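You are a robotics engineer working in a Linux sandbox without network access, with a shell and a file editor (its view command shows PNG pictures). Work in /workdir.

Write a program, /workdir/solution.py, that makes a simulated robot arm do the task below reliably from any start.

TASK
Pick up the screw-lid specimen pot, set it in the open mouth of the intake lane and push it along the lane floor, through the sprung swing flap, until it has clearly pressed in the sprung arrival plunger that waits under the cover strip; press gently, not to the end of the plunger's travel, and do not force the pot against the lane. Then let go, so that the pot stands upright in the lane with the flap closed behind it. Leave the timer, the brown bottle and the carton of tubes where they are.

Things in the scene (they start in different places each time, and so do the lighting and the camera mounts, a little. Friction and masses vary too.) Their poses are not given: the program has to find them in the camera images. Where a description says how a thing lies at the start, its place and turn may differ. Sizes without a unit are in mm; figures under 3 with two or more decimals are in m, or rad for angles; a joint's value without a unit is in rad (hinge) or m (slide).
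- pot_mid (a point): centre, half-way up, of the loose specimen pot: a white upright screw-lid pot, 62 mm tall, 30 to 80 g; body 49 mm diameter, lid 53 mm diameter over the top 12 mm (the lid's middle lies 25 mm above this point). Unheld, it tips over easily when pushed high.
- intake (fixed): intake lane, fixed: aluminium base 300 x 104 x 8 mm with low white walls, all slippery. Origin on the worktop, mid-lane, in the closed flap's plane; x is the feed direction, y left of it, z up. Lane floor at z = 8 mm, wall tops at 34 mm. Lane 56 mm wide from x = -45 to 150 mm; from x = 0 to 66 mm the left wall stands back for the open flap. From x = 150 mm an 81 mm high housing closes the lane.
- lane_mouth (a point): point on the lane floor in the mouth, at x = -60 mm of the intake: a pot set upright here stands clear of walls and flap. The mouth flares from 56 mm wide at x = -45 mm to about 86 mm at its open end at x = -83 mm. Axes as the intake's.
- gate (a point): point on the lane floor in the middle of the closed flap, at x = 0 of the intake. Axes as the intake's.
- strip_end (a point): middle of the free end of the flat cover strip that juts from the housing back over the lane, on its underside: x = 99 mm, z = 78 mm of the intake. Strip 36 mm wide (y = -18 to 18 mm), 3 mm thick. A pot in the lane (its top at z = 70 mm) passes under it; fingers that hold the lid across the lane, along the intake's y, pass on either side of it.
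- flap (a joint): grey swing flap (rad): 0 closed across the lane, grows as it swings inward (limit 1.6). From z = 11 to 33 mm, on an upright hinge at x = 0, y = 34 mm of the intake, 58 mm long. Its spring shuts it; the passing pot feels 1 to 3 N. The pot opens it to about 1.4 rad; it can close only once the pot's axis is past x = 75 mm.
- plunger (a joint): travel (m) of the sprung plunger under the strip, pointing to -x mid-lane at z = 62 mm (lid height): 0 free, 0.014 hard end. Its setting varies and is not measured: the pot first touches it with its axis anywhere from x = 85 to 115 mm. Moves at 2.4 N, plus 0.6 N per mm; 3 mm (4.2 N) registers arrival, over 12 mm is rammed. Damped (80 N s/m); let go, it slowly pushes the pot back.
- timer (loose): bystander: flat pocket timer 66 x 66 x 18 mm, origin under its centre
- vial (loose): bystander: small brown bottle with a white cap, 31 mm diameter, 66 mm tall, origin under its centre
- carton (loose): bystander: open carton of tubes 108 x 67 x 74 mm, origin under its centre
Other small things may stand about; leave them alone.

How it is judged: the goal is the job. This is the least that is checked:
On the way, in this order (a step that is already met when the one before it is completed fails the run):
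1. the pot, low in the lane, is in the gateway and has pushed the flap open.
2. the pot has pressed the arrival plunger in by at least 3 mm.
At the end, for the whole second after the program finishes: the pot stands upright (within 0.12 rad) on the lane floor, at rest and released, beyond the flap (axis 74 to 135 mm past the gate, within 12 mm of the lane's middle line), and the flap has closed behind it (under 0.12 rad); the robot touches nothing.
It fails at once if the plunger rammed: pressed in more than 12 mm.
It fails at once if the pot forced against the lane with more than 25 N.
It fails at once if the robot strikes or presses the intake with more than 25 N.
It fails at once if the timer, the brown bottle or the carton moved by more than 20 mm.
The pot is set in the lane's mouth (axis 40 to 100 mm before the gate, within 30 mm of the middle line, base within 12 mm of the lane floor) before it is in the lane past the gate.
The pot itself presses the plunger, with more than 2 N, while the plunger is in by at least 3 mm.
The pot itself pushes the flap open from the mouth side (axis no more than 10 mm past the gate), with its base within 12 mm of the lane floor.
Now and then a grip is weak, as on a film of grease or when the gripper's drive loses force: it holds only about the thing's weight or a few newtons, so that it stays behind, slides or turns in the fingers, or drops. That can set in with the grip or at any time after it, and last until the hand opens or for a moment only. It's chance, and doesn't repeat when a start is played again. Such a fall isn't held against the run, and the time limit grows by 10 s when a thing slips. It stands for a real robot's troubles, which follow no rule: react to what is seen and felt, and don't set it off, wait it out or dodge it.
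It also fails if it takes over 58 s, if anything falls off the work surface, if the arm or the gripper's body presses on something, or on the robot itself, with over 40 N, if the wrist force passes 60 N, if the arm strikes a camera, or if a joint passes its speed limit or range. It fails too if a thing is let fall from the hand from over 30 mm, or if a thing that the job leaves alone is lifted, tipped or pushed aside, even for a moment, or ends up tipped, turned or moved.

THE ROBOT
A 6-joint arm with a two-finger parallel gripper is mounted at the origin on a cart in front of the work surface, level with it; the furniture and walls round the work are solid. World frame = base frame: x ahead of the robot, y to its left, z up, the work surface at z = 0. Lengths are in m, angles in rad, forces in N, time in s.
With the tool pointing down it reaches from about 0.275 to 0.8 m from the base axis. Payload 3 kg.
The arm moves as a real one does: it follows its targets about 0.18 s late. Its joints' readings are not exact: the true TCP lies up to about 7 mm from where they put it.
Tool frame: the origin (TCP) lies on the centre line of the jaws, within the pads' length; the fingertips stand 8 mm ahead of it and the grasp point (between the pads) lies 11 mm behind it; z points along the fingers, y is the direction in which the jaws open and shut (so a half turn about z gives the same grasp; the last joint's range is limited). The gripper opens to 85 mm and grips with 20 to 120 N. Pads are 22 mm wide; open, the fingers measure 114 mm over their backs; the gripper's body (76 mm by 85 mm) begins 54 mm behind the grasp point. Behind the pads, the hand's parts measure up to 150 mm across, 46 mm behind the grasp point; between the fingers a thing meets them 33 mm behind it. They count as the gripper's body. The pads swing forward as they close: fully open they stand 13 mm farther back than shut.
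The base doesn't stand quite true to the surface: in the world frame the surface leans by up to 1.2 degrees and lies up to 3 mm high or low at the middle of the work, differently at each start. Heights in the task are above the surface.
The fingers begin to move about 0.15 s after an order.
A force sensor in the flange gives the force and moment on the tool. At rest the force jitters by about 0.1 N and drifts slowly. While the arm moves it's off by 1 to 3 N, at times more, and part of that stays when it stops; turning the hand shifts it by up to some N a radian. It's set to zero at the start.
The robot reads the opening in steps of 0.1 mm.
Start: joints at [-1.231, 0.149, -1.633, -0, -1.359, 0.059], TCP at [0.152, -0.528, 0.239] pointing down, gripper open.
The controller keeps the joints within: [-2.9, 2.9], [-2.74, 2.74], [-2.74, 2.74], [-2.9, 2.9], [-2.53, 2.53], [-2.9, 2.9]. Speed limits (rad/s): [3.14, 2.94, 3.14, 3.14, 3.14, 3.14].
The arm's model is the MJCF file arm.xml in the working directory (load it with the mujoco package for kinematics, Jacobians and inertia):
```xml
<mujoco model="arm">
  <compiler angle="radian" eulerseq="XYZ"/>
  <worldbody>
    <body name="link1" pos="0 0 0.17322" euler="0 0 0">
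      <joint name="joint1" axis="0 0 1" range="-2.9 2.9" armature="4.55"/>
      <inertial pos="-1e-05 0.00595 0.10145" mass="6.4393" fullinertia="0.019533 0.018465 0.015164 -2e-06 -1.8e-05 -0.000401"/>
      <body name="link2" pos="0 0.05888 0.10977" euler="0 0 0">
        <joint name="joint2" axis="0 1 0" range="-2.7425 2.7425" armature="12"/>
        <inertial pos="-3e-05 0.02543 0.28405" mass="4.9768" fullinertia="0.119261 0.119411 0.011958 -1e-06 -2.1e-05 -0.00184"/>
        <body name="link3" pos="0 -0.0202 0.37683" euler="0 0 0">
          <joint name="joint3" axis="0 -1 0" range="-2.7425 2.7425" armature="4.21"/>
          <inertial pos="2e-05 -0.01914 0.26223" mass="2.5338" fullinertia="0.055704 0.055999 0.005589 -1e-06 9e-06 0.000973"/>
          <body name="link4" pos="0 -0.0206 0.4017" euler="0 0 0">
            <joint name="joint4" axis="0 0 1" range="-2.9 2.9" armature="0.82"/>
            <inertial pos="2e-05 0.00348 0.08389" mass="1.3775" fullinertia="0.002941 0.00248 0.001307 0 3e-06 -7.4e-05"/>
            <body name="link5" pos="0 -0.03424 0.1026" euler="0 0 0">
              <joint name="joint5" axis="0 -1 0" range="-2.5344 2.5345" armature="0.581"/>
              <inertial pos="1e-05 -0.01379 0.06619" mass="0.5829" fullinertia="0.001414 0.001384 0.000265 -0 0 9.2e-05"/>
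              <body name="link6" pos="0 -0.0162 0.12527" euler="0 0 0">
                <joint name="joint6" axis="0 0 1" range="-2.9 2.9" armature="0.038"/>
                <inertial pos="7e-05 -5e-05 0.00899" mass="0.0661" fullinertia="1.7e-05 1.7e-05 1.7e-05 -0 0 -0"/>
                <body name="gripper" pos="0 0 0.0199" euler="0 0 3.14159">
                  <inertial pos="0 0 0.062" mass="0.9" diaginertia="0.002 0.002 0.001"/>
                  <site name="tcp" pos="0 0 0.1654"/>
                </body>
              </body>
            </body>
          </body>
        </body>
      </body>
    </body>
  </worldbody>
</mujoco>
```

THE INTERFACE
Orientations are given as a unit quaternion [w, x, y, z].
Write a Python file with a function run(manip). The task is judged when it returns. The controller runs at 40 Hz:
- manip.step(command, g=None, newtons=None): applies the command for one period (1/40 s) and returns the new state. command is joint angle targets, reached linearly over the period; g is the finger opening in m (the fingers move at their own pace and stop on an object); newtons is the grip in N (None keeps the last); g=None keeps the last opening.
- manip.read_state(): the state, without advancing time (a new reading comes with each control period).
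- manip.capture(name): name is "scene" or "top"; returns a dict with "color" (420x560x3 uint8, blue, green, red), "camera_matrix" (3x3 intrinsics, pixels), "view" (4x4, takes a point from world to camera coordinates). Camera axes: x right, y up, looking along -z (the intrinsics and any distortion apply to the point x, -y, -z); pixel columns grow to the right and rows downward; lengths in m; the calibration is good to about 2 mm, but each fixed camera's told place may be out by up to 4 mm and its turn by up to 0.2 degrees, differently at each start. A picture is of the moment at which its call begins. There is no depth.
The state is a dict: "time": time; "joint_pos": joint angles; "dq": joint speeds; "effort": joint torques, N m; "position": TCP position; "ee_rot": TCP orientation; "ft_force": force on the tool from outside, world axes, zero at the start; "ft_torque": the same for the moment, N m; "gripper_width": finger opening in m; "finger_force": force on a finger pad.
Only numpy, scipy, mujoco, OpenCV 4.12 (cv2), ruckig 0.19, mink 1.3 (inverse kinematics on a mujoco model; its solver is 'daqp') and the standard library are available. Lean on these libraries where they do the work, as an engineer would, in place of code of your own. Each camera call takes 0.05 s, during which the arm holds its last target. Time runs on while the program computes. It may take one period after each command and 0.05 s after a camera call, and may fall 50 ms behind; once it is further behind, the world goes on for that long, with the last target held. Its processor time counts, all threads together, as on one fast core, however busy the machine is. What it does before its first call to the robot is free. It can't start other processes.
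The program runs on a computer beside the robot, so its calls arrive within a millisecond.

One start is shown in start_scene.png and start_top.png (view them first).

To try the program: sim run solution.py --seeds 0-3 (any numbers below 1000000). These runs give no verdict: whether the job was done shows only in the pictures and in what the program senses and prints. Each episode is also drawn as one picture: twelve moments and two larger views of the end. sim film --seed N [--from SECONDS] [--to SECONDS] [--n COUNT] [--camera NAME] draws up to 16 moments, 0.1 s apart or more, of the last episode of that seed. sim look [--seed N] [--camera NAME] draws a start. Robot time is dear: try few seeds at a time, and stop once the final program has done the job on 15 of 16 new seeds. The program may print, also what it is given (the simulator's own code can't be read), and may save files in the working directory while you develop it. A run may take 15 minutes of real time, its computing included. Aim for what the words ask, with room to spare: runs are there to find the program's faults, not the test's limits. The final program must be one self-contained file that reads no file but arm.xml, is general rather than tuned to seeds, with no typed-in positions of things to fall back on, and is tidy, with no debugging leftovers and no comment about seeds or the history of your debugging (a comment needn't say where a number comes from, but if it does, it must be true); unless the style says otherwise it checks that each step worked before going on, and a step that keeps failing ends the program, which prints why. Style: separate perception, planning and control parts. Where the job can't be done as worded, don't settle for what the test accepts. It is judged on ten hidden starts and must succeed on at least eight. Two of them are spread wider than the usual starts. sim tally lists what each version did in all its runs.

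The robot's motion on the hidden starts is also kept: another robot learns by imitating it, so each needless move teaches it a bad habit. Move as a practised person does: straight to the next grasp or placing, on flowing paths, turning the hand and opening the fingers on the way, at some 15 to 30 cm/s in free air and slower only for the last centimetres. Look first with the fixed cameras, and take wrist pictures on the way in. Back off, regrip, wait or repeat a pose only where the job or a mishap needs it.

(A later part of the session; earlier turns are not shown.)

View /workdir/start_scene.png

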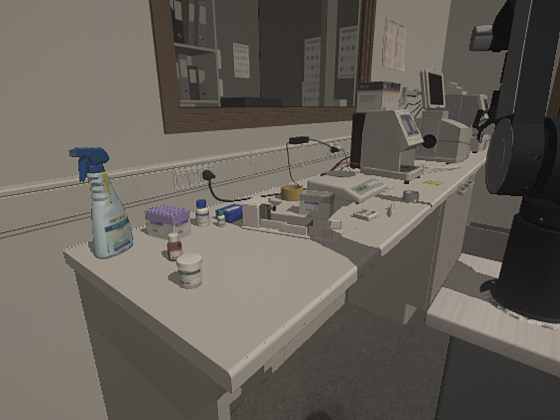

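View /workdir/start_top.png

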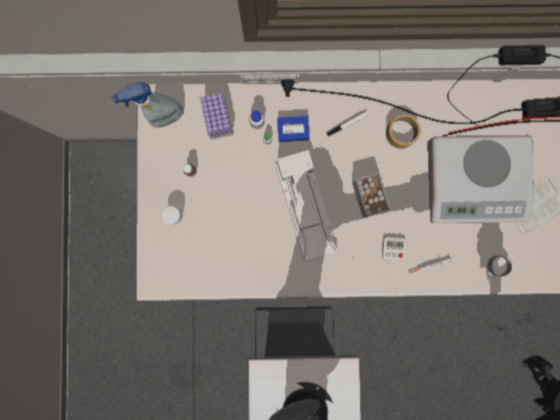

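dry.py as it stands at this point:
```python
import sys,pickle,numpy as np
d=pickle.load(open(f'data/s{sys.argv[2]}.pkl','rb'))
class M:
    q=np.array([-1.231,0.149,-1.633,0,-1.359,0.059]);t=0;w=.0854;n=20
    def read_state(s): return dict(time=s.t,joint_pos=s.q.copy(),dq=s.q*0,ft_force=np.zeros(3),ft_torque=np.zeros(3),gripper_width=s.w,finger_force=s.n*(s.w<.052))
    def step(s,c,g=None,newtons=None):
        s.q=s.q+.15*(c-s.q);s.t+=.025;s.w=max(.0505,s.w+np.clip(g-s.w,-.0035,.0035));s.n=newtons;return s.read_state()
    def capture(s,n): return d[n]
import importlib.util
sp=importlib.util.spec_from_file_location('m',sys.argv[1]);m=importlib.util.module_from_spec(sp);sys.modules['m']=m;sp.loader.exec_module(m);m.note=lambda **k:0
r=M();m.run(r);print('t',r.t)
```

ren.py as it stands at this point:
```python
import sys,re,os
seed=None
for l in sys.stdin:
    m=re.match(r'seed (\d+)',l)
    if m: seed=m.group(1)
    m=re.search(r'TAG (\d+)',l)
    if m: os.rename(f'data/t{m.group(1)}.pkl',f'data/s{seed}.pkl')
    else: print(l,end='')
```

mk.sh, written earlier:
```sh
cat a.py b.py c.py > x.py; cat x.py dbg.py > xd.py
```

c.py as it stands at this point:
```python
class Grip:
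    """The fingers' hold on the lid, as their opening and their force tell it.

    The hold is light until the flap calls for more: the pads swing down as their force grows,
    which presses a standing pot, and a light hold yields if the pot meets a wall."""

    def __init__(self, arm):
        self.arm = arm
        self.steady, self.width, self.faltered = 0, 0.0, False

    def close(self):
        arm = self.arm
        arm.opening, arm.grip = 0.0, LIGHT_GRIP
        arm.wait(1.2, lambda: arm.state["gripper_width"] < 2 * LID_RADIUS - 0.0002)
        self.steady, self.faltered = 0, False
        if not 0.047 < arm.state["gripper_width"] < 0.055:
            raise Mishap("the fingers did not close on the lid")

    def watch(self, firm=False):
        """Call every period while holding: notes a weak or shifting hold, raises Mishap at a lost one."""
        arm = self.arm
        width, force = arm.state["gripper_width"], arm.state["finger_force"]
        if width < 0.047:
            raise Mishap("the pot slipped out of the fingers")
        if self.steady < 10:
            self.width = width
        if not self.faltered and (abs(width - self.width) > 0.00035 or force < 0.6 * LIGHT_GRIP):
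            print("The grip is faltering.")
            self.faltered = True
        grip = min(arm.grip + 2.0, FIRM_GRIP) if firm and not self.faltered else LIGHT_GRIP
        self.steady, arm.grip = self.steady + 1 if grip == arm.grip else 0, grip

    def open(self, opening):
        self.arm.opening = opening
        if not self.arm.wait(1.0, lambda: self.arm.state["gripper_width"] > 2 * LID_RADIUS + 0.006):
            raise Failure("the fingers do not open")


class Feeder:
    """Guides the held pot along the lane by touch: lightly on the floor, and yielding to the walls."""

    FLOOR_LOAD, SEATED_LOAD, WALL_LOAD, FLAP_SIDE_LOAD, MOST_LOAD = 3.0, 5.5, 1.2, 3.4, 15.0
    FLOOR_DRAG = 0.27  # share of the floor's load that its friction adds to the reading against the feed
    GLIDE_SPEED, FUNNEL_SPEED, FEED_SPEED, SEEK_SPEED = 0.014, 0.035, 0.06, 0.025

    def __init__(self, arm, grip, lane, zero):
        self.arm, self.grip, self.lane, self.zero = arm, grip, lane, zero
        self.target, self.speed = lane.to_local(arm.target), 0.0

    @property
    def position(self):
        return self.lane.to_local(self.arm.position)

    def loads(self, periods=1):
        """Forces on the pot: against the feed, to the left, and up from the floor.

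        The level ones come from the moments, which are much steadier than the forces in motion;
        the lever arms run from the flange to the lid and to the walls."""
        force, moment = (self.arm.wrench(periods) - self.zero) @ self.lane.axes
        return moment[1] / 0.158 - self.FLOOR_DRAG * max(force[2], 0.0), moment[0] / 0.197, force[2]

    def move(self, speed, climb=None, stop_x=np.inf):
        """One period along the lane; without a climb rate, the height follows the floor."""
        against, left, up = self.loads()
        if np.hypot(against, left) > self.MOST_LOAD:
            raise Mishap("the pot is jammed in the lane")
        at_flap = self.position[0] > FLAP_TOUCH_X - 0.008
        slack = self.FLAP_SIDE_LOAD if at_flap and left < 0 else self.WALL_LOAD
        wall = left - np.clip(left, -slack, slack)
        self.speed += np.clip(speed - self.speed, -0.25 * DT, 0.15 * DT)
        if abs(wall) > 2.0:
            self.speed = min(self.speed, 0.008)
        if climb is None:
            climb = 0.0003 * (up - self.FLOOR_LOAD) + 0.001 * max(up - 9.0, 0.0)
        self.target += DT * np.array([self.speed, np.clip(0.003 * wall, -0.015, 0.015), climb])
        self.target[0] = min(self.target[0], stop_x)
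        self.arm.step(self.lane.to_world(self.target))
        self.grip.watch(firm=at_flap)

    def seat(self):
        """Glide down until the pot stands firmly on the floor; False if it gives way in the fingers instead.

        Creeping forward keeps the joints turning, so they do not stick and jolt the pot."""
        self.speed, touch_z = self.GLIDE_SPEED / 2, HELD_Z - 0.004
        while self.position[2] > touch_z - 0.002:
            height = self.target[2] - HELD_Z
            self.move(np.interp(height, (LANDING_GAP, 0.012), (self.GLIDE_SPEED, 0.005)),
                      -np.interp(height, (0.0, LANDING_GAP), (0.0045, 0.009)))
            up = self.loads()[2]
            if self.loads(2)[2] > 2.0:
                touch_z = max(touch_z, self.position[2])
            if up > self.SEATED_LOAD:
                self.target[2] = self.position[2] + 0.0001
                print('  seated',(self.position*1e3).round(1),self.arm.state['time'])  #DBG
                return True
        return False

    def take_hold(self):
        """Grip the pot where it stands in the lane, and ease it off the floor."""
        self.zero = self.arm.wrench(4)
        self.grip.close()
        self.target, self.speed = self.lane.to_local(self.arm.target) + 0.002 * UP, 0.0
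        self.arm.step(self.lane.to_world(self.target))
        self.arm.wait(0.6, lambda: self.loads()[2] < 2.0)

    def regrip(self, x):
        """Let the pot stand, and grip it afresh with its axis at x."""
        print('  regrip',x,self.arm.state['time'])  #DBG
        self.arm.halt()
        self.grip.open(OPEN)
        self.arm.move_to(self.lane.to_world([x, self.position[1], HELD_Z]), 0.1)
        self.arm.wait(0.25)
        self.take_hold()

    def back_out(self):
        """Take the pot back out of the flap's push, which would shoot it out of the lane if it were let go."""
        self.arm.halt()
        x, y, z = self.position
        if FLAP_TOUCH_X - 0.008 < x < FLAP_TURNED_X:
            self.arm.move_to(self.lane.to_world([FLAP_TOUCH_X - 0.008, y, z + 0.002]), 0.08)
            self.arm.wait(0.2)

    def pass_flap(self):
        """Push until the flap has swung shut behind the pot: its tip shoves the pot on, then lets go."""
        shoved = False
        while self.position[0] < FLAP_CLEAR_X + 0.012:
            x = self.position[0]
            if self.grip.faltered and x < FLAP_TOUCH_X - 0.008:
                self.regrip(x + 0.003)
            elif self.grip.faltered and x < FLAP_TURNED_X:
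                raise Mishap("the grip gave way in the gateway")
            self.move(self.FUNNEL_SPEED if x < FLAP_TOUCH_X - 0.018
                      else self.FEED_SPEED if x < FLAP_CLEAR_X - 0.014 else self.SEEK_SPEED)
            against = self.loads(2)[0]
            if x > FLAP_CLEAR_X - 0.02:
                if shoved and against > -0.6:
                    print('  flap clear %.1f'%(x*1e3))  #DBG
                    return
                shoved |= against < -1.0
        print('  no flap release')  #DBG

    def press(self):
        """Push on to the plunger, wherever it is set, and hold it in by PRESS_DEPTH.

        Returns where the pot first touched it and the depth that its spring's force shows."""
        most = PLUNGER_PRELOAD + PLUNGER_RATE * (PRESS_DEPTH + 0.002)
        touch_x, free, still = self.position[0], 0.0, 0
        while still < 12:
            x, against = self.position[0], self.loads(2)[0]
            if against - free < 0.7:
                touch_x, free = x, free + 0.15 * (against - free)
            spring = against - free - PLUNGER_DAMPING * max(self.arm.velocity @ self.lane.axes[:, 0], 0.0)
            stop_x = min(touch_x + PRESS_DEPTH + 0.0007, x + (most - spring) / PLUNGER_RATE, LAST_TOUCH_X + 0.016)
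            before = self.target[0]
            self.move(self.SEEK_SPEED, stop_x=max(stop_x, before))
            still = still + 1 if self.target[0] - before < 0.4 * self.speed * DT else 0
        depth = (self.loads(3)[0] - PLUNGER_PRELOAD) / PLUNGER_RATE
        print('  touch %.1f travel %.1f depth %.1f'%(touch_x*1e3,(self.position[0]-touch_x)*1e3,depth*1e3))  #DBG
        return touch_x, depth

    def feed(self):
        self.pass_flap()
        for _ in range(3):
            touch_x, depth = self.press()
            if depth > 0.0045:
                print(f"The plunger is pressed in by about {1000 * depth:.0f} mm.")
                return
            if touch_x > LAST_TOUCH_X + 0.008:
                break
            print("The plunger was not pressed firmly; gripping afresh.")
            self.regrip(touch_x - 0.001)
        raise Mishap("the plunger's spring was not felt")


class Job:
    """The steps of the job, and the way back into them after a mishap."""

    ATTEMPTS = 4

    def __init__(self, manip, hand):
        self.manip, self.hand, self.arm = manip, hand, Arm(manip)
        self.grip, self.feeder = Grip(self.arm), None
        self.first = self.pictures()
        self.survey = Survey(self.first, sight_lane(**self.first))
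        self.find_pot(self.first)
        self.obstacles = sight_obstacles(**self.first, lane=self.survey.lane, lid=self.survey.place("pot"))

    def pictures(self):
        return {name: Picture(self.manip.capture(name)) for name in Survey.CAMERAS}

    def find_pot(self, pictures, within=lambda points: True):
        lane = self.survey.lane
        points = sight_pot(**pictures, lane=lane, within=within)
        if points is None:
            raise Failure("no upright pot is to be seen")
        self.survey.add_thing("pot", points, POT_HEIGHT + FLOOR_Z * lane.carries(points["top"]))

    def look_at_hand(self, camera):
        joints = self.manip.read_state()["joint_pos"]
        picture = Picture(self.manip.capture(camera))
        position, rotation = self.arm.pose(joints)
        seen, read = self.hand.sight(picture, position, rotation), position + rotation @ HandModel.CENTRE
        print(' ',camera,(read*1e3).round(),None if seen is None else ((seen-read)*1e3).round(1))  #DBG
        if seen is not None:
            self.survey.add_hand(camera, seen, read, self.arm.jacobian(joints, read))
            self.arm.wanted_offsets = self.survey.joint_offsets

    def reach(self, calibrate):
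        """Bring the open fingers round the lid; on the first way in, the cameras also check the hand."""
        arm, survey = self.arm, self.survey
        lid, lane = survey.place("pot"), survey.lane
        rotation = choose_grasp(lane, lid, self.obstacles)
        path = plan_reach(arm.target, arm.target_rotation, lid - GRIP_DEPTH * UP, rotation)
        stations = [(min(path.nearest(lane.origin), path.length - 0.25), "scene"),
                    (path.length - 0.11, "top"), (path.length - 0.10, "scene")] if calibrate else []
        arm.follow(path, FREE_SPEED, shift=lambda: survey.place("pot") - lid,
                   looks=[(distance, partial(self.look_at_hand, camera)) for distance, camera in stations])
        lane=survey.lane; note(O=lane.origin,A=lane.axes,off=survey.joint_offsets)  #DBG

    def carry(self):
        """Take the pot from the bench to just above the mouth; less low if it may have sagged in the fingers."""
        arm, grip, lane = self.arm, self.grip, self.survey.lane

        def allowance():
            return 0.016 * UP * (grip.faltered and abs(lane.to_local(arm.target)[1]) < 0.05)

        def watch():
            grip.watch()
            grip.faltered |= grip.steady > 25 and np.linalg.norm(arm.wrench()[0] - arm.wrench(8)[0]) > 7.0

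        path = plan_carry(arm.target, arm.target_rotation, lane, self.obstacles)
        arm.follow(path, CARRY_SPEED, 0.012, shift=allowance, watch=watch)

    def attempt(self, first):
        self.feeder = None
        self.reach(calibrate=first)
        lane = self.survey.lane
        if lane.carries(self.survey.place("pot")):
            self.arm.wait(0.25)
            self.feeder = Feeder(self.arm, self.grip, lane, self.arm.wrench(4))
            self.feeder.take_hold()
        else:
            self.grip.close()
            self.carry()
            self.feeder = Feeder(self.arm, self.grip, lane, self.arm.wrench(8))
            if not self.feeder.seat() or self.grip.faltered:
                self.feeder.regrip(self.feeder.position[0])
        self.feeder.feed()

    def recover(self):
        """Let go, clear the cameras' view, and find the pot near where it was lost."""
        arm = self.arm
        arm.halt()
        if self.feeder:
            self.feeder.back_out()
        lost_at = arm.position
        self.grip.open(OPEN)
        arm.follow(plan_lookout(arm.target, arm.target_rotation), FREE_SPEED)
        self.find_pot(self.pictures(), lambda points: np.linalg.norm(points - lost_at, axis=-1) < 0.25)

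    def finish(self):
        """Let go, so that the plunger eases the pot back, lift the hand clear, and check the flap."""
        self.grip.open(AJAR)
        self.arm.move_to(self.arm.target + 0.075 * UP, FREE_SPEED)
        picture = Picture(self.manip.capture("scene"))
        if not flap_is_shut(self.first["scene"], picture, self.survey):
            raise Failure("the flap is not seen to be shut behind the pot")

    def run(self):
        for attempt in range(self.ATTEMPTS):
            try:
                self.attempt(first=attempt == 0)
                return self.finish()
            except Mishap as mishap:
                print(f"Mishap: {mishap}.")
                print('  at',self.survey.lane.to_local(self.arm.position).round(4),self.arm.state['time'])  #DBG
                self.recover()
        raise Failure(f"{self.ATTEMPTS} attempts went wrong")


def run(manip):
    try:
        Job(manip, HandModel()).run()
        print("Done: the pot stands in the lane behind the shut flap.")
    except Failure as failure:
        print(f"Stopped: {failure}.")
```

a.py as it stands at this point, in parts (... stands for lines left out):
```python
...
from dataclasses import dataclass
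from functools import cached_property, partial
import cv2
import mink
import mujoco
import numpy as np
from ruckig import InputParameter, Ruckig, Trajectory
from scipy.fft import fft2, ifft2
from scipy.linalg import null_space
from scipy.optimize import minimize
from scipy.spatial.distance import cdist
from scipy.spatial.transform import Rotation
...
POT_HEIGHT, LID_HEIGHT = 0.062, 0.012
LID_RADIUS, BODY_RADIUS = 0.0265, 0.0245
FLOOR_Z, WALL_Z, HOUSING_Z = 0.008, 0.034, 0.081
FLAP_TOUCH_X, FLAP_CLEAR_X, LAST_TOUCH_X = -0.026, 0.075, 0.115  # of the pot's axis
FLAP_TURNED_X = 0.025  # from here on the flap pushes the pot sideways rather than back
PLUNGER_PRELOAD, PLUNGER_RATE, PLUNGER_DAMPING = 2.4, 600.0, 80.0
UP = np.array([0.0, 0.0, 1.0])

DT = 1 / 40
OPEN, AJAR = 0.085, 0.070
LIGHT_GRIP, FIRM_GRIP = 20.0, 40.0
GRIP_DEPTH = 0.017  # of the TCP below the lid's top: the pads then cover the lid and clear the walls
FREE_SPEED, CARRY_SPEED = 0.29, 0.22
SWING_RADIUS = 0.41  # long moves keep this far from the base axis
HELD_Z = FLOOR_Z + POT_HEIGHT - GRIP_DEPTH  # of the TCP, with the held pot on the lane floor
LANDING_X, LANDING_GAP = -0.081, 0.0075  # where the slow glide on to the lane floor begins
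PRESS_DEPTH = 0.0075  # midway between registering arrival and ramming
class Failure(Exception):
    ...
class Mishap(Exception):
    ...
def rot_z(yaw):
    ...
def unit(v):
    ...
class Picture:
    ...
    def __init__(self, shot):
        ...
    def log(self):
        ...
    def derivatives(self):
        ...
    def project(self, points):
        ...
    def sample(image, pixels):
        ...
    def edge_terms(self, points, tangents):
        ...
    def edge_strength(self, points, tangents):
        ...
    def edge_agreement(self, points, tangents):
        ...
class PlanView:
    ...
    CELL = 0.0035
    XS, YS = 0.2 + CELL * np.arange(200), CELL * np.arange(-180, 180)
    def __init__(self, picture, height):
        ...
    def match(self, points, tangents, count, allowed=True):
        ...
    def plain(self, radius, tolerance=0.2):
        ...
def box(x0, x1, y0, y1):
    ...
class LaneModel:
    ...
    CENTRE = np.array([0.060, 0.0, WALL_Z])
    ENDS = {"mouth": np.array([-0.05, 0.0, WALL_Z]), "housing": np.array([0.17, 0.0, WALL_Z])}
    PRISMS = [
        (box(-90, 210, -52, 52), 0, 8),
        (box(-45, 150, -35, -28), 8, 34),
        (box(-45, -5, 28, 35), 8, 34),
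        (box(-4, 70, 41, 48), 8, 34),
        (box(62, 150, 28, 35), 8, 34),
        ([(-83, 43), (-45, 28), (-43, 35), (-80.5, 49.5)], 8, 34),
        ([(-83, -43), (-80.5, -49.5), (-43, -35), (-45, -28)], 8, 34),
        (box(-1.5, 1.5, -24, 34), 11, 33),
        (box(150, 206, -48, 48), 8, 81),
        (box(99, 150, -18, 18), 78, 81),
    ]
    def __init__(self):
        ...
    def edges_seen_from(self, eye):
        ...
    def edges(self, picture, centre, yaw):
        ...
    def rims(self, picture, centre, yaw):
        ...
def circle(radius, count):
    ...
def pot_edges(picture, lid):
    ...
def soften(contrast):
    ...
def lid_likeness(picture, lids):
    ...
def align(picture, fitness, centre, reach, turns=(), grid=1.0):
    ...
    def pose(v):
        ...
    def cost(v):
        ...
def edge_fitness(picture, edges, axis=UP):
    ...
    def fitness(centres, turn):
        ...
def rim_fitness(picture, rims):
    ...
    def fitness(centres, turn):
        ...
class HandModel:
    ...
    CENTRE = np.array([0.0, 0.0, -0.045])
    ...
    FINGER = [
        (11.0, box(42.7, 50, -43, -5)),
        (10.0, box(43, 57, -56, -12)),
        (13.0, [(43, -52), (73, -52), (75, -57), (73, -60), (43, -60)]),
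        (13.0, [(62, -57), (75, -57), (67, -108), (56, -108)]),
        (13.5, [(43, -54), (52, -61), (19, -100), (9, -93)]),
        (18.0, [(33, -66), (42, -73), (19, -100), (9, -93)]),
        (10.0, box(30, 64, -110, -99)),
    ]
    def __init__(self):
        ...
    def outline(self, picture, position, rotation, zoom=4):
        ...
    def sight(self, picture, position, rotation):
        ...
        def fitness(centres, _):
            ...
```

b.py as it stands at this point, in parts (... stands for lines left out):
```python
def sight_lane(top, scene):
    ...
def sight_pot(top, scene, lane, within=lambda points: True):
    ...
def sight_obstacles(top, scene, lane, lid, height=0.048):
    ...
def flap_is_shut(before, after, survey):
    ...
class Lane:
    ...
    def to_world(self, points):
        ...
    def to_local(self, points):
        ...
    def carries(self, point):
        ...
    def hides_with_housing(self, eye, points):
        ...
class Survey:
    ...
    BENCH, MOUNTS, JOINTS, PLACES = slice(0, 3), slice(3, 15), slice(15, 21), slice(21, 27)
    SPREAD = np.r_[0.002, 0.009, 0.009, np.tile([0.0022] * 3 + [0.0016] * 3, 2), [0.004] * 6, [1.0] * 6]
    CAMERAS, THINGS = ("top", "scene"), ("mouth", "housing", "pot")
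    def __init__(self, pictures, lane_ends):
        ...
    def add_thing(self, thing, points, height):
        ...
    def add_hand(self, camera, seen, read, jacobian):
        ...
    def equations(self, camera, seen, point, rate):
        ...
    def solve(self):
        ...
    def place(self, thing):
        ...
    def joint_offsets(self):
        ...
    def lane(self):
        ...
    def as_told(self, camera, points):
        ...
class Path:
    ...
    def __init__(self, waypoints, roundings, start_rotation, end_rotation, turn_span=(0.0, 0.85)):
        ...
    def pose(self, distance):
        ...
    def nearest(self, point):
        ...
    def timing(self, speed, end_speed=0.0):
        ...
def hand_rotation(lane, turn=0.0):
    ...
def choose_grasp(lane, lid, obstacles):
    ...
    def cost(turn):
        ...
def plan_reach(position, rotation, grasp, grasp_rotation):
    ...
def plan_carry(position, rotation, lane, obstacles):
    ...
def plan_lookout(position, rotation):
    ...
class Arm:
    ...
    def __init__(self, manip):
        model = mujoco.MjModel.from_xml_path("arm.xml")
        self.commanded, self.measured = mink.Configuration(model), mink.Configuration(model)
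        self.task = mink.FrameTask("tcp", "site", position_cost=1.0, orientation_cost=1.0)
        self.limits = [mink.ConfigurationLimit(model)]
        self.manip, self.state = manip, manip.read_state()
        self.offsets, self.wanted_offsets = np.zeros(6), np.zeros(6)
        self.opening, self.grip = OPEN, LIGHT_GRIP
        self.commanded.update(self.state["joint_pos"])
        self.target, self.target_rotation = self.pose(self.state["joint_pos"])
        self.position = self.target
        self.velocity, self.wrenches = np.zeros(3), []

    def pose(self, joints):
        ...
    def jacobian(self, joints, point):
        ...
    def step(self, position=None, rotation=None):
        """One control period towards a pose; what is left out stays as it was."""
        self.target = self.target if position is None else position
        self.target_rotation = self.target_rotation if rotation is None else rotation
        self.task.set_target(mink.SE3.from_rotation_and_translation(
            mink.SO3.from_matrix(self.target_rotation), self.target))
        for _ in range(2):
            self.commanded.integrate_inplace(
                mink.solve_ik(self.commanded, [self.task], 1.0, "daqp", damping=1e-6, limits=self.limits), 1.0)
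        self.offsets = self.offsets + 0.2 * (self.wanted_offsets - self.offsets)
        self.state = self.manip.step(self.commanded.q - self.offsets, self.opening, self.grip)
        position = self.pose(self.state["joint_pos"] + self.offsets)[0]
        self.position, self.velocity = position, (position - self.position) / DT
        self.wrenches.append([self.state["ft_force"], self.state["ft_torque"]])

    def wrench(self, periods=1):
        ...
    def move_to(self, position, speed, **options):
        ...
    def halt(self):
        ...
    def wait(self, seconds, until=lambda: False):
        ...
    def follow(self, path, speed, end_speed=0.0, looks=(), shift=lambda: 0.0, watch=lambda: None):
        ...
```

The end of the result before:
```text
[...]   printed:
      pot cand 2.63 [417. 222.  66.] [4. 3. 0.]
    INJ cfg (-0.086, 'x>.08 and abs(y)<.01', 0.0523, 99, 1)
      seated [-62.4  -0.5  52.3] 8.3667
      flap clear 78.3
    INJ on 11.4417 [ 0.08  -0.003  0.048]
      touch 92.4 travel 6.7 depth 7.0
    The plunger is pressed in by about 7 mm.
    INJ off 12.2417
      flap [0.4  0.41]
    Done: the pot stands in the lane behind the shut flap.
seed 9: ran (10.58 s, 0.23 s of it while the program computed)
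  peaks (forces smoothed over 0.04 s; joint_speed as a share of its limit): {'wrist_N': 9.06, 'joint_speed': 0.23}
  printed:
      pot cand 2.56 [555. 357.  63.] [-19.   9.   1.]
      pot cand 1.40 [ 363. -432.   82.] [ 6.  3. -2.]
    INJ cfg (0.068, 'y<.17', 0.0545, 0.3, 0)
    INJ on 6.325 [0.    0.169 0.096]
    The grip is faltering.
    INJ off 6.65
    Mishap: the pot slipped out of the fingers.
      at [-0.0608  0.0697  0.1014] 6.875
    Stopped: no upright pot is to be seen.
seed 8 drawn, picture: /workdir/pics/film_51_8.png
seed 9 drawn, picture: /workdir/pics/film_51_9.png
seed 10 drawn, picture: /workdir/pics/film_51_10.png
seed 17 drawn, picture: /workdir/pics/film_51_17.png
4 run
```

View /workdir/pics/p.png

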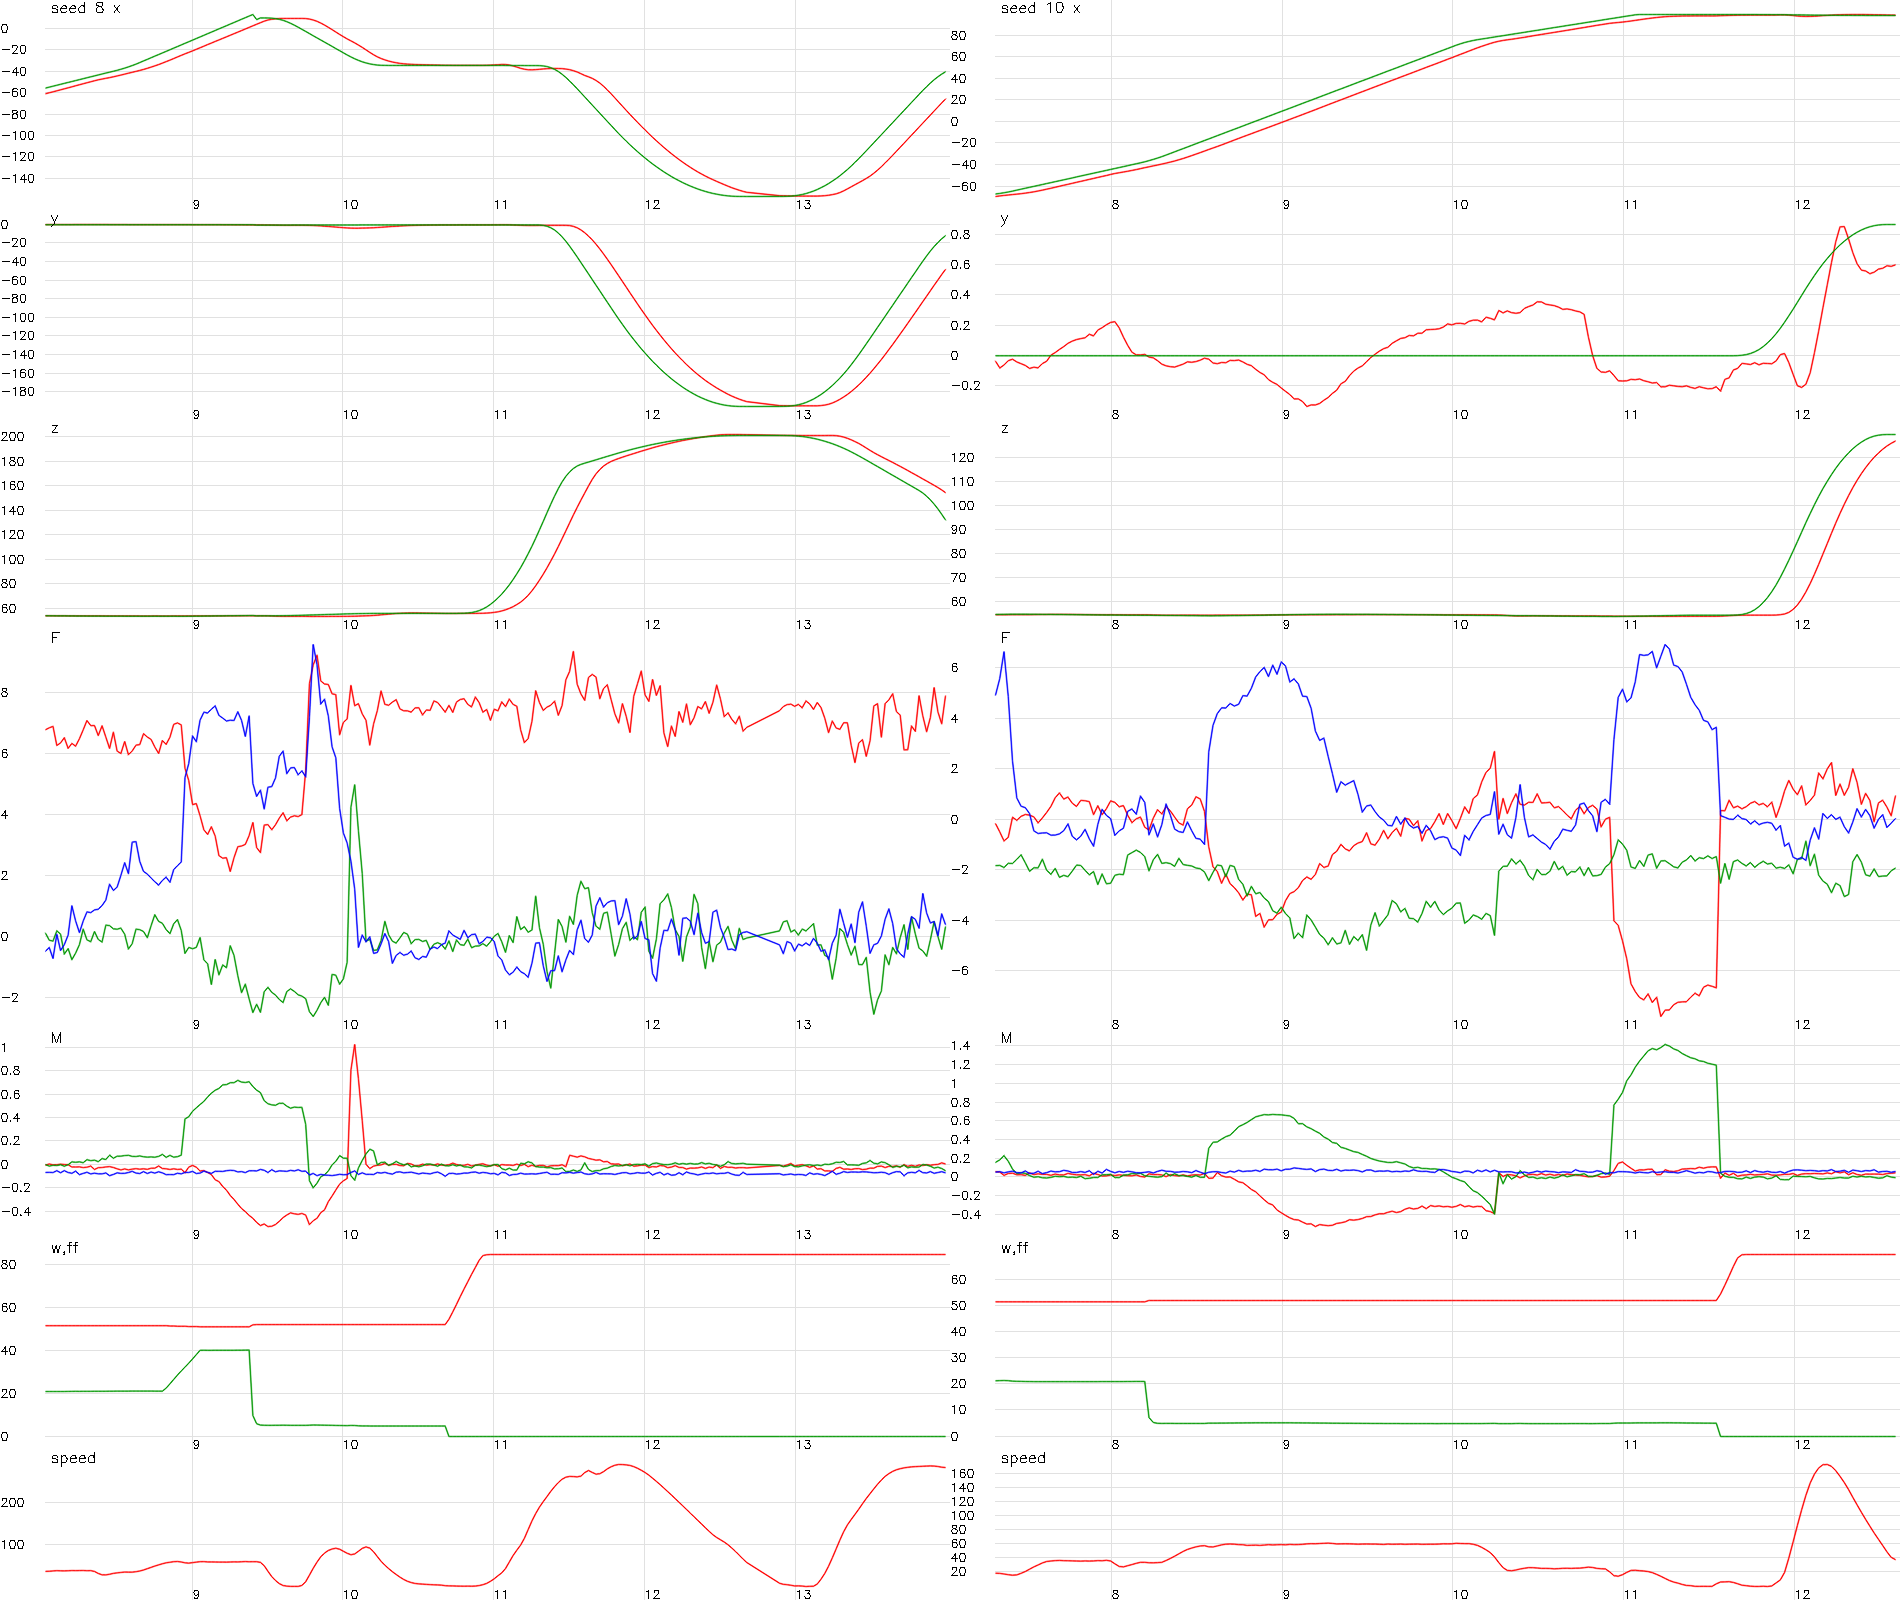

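```bash
cd /workdir; python plot.py 8:14:22; sim film --seed 9 --from 6.3 --to 7.8 --n 16 --camera scene
```

View /workdir/pics/p.png

View /workdir/pics/film_51_9.png

```text
picture: /workdir/pics/part_0_9.png
```

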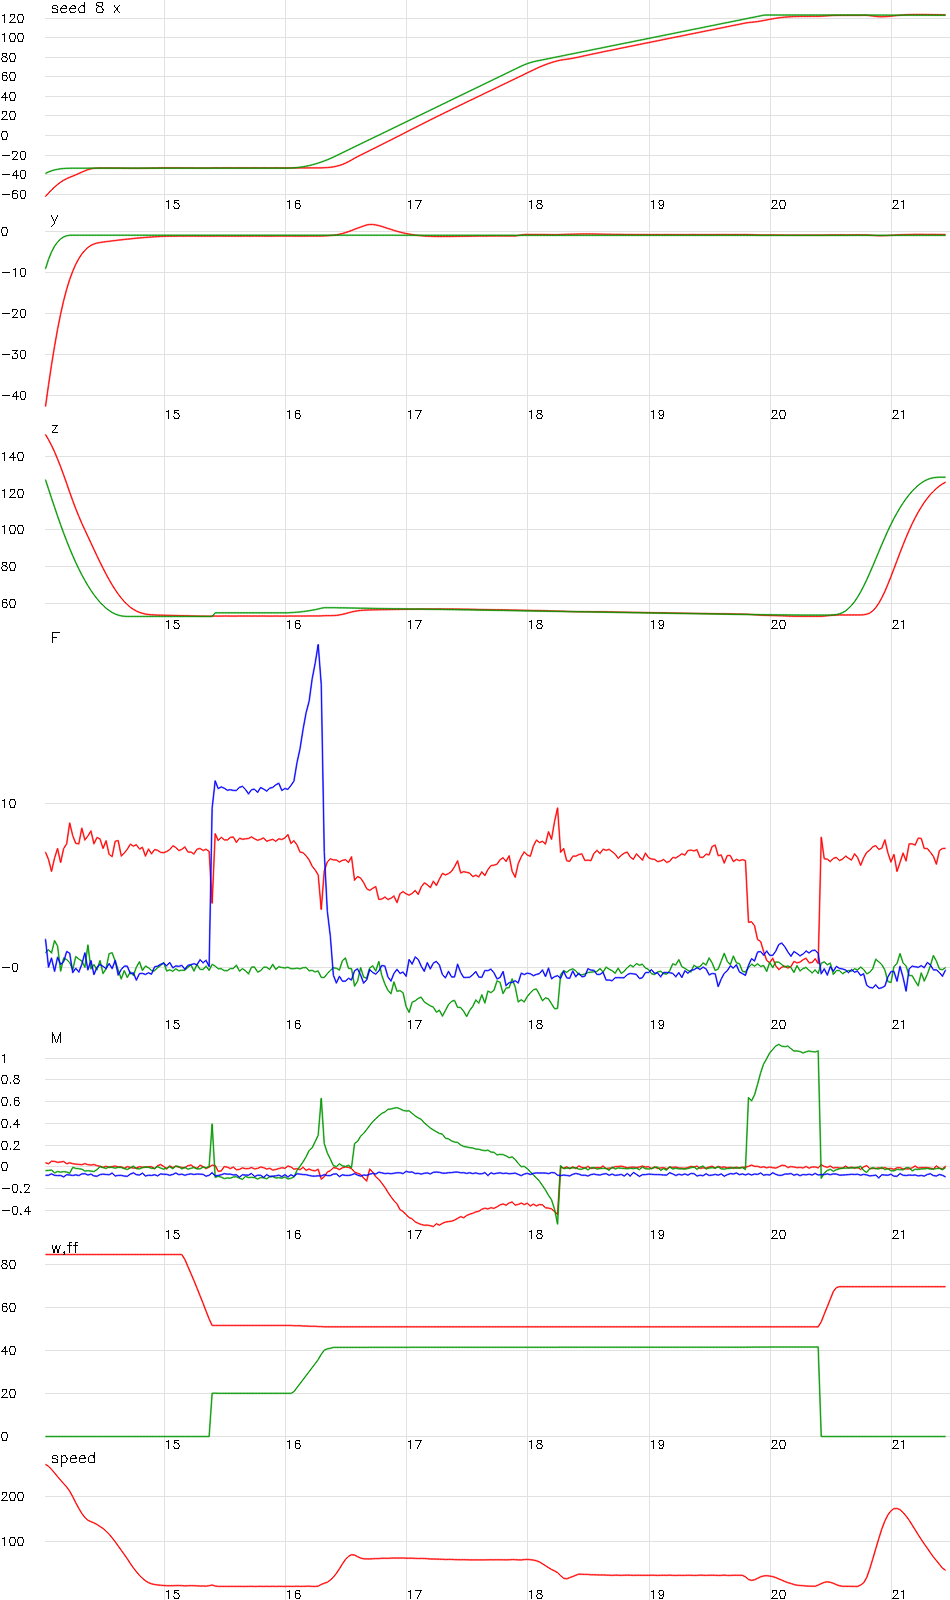

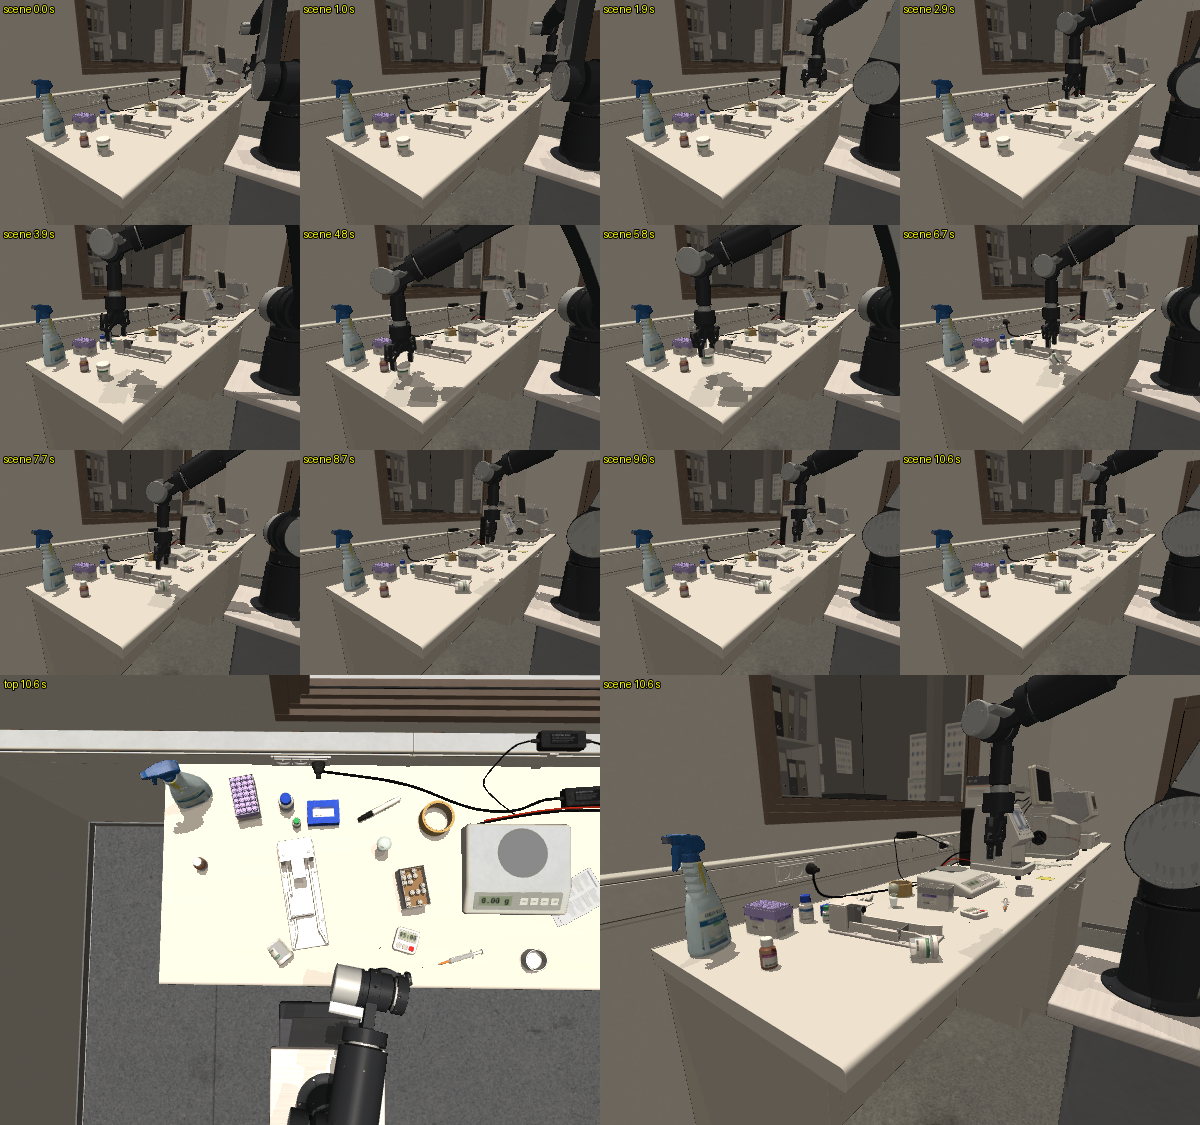

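```bash
cd /workdir; python - <<'E'
c=open('c.py').read()
i=c.index("class Grip"); j=c.index("    def open(self")
c=c[:i]+'''class Grip:
    """The fingers' hold on the lid, as their opening and their force tell it."""

    def __init__(self, arm):
        self.arm = arm
        self.periods, self.width, self.faltered = 0, 0.0, False

    def close(self):
        arm = self.arm
        arm.opening = 0.0
        arm.wait(1.2, lambda: arm.state["gripper_width"] < 2 * LID_RADIUS - 0.0002)
        self.periods, self.faltered = 0, False
        if not 0.047 < arm.state["gripper_width"] < 0.055:
            raise Mishap("the fingers did not close on the lid")

    def watch(self):
        """Call every period while holding: notes a weak or shifting hold, raises Mishap at a lost one."""
        width, force = self.arm.state["gripper_width"], self.arm.state["finger_force"]
        if width < 0.047:
            raise Mishap("the pot slipped out of the fingers")
        self.periods += 1
        if self.periods < 4:
            self.width = width
        elif not self.faltered and (abs(width - self.width) > 0.00035 or force < 0.6 * GRIP_FORCE):
            print("The grip is faltering.")
            self.faltered = True

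'''+c[j:]
c=c.replace("self.grip.watch(firm=at_flap)","self.grip.watch()").replace("grip.steady","grip.periods")
i=c.index("    def take_hold("); j=c.index("    def regrip(")
c=c[:i]+'''    def take_hold(self):
        """Grip the pot where it stands in the lane, and ease off the load that the closing pads put on it."""
        self.zero = self.arm.wrench(4)
        self.grip.close()
        self.target, self.speed = self.lane.to_local(self.arm.target), 0.0
        for _ in range(20):
            if self.loads()[2] < self.SEATED_LOAD:
                break
            self.move(0.0, 0.025)
        self.target[2] = self.position[2] + 0.001

'''+c[j:]
open('c.py','w').write(c)
a=open('a.py').read().replace("LIGHT_GRIP, FIRM_GRIP = 20.0, 40.0","GRIP_FORCE = 20.0  # ample for the pot, and light enough to yield if the pot meets a wall");open('a.py','w').write(a)
b=open('b.py').read().replace("self.opening, self.grip = OPEN, LIGHT_GRIP","self.opening = OPEN").replace("self.opening, self.grip)","self.opening, GRIP_FORCE)");open('b.py','w').write(b)
E
sh mk.sh; python dry.py x.py 2 | tail -3; (cat xd.py; echo "CFG=[(.134,'x>-.02 and abs(y)<.01',.0527,99,0),(.027,'x>-.05 and abs(y)<.01',.0527,99,1),(-.086,'x>.075 and abs(y)<.01',.0527,99,1),(.068,'x>.025 and abs(y)<.01',.0527,99,0)]"; cat inj.py) > xi.py; sim run xi.py --seeds 8,10,17,9 | python ren.py | grep -v -e ' scene \[' -e ' top \[' -e ' lane 0'; python plot.py 10:7.3:14 17:10:18
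```

View /workdir/pics/p.png

```text
  at [0.1305 0.     0.0497] 15.125000000000147
Stopped: no upright pot is to be seen.
t 17.675000000000065
seed 8: ran (23.38 s, 0.31 s of it while the program computed)
  peaks (forces smoothed over 0.04 s; joint_speed as a share of its limit): {'wrist_N': 10.57, 'joint_speed': 0.23}
  printed:
      pot cand 2.52 [491. 267.  66.] [-5.  8.  1.]
      pot cand 1.42 [ 558. -186.   78.] [-11.   8.  -2.]
    INJ cfg (0.134, 'x>-.02 and abs(y)<.01', 0.0527, 99, 0)
      seated [-67.7   0.1  54. ] 7.7333
    INJ on 9.1083 [-0.02  -0.002  0.049]
    The grip is faltering.
    Mishap: the grip gave way in the gateway.
      at [-0.0058 -0.      0.054 ] 9.2833
    INJ off 9.5083
      pot cand 1.84 [417. 123.  66.] [ 13. -16.  -1.]
      flap clear 77.0
      touch 113.1 travel 6.7 depth 5.9
    The plunger is pressed in by about 6 mm.
      flap [0.35 0.32]
    Done: the pot stands in the lane behind the shut flap.
seed 10: ran (12.72 s, 0.4 s of it while the program computed)
  peaks (forces smoothed over 0.04 s; joint_speed as a share of its limit): {'wrist_N': 11.99, 'joint_speed': 0.23}
  printed:
      pot cand 2.47 [435. 217.  67.] [-1. -1. -0.]
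      pot cand 1.40 [ 538. -146.   79.] [-14.  14.  -2.]
    INJ cfg (0.027, 'x>-.05 and abs(y)<.01', 0.0527, 99, 1)
      seated [-69.8   0.1  54.9] 7.325
    INJ on 8.075 [-0.05  -0.002  0.052]
    INJ off 8.425
    The grip is faltering.
    Mishap: the grip gave way in the gateway.
      at [-0.034  -0.      0.0547] 8.45
    Stopped: no upright pot is to be seen.
seed 17: ran (15.22 s, 0.27 s of it while the program computed)
  peaks (forces smoothed over 0.04 s; joint_speed as a share of its limit): {'wrist_N': 12.2, 'joint_speed': 0.25}
  printed:
      pot cand 2.63 [417. 222.  66.] [4. 3. 0.]
    INJ cfg (-0.086, 'x>.075 and abs(y)<.01', 0.0527, 99, 1)
      seated [-61.5  -0.5  52.3] 8.4667
      flap clear 78.1
    INJ on 11.3417 [ 0.075 -0.004  0.048]
    INJ off 11.6917
    The grip is faltering.
      touch 99.9 travel 6.6 depth 7.0
    The plunger is pressed in by about 7 mm.
      flap [0.4 0.4]
    Done: the pot stands in the lane behind the shut flap.
seed 9: ran (24.87 s, 0.53 s of it while the program computed)
  peaks (forces smoothed over 0.04 s; joint_speed as a share of its limit): {'wrist_N': 15.52, 'joint_speed': 0.23}
  printed:
      pot cand 2.56 [555. 357.  63.] [-19.   9.   1.]
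      pot cand 1.40 [ 363. -432.   82.] [ 6.  3. -2.]
    INJ cfg (0.068, 'x>.025 and abs(y)<.01', 0.0527, 99, 0)
      seated [-71.6  -0.   55.5] 8.5583
    INJ on 10.8083 [ 0.026 -0.002  0.051]
    The grip is faltering.
    INJ off 11.9833
      no flap release
    Mishap: the pot slipped out of the fingers.
      at [0.0903 0.0002 0.0547] 12.1833
      pot cand 2.22 [585.  74.  66.] [-5. -5. -0.]
      flap clear 57.0
      touch 76.2 travel 8.1 depth -3.9
    The plunger was not pressed firmly; gripping afresh.
      regrip 0.07520685908991691 19.775
      touch 87.4 travel 6.9 depth 7.8
    The plunger is pressed in by about 8 mm.
      flap [0.38 0.38]
    Done: the pot stands in the lane behind the shut flap.
seed 8 drawn, picture: /workdir/pics/film_55_8.png
seed 9 drawn, picture: /workdir/pics/film_55_9.png
seed 10 drawn, picture: /workdir/pics/film_55_10.png
seed 17 drawn, picture: /workdir/pics/film_55_17.png
4 run
```

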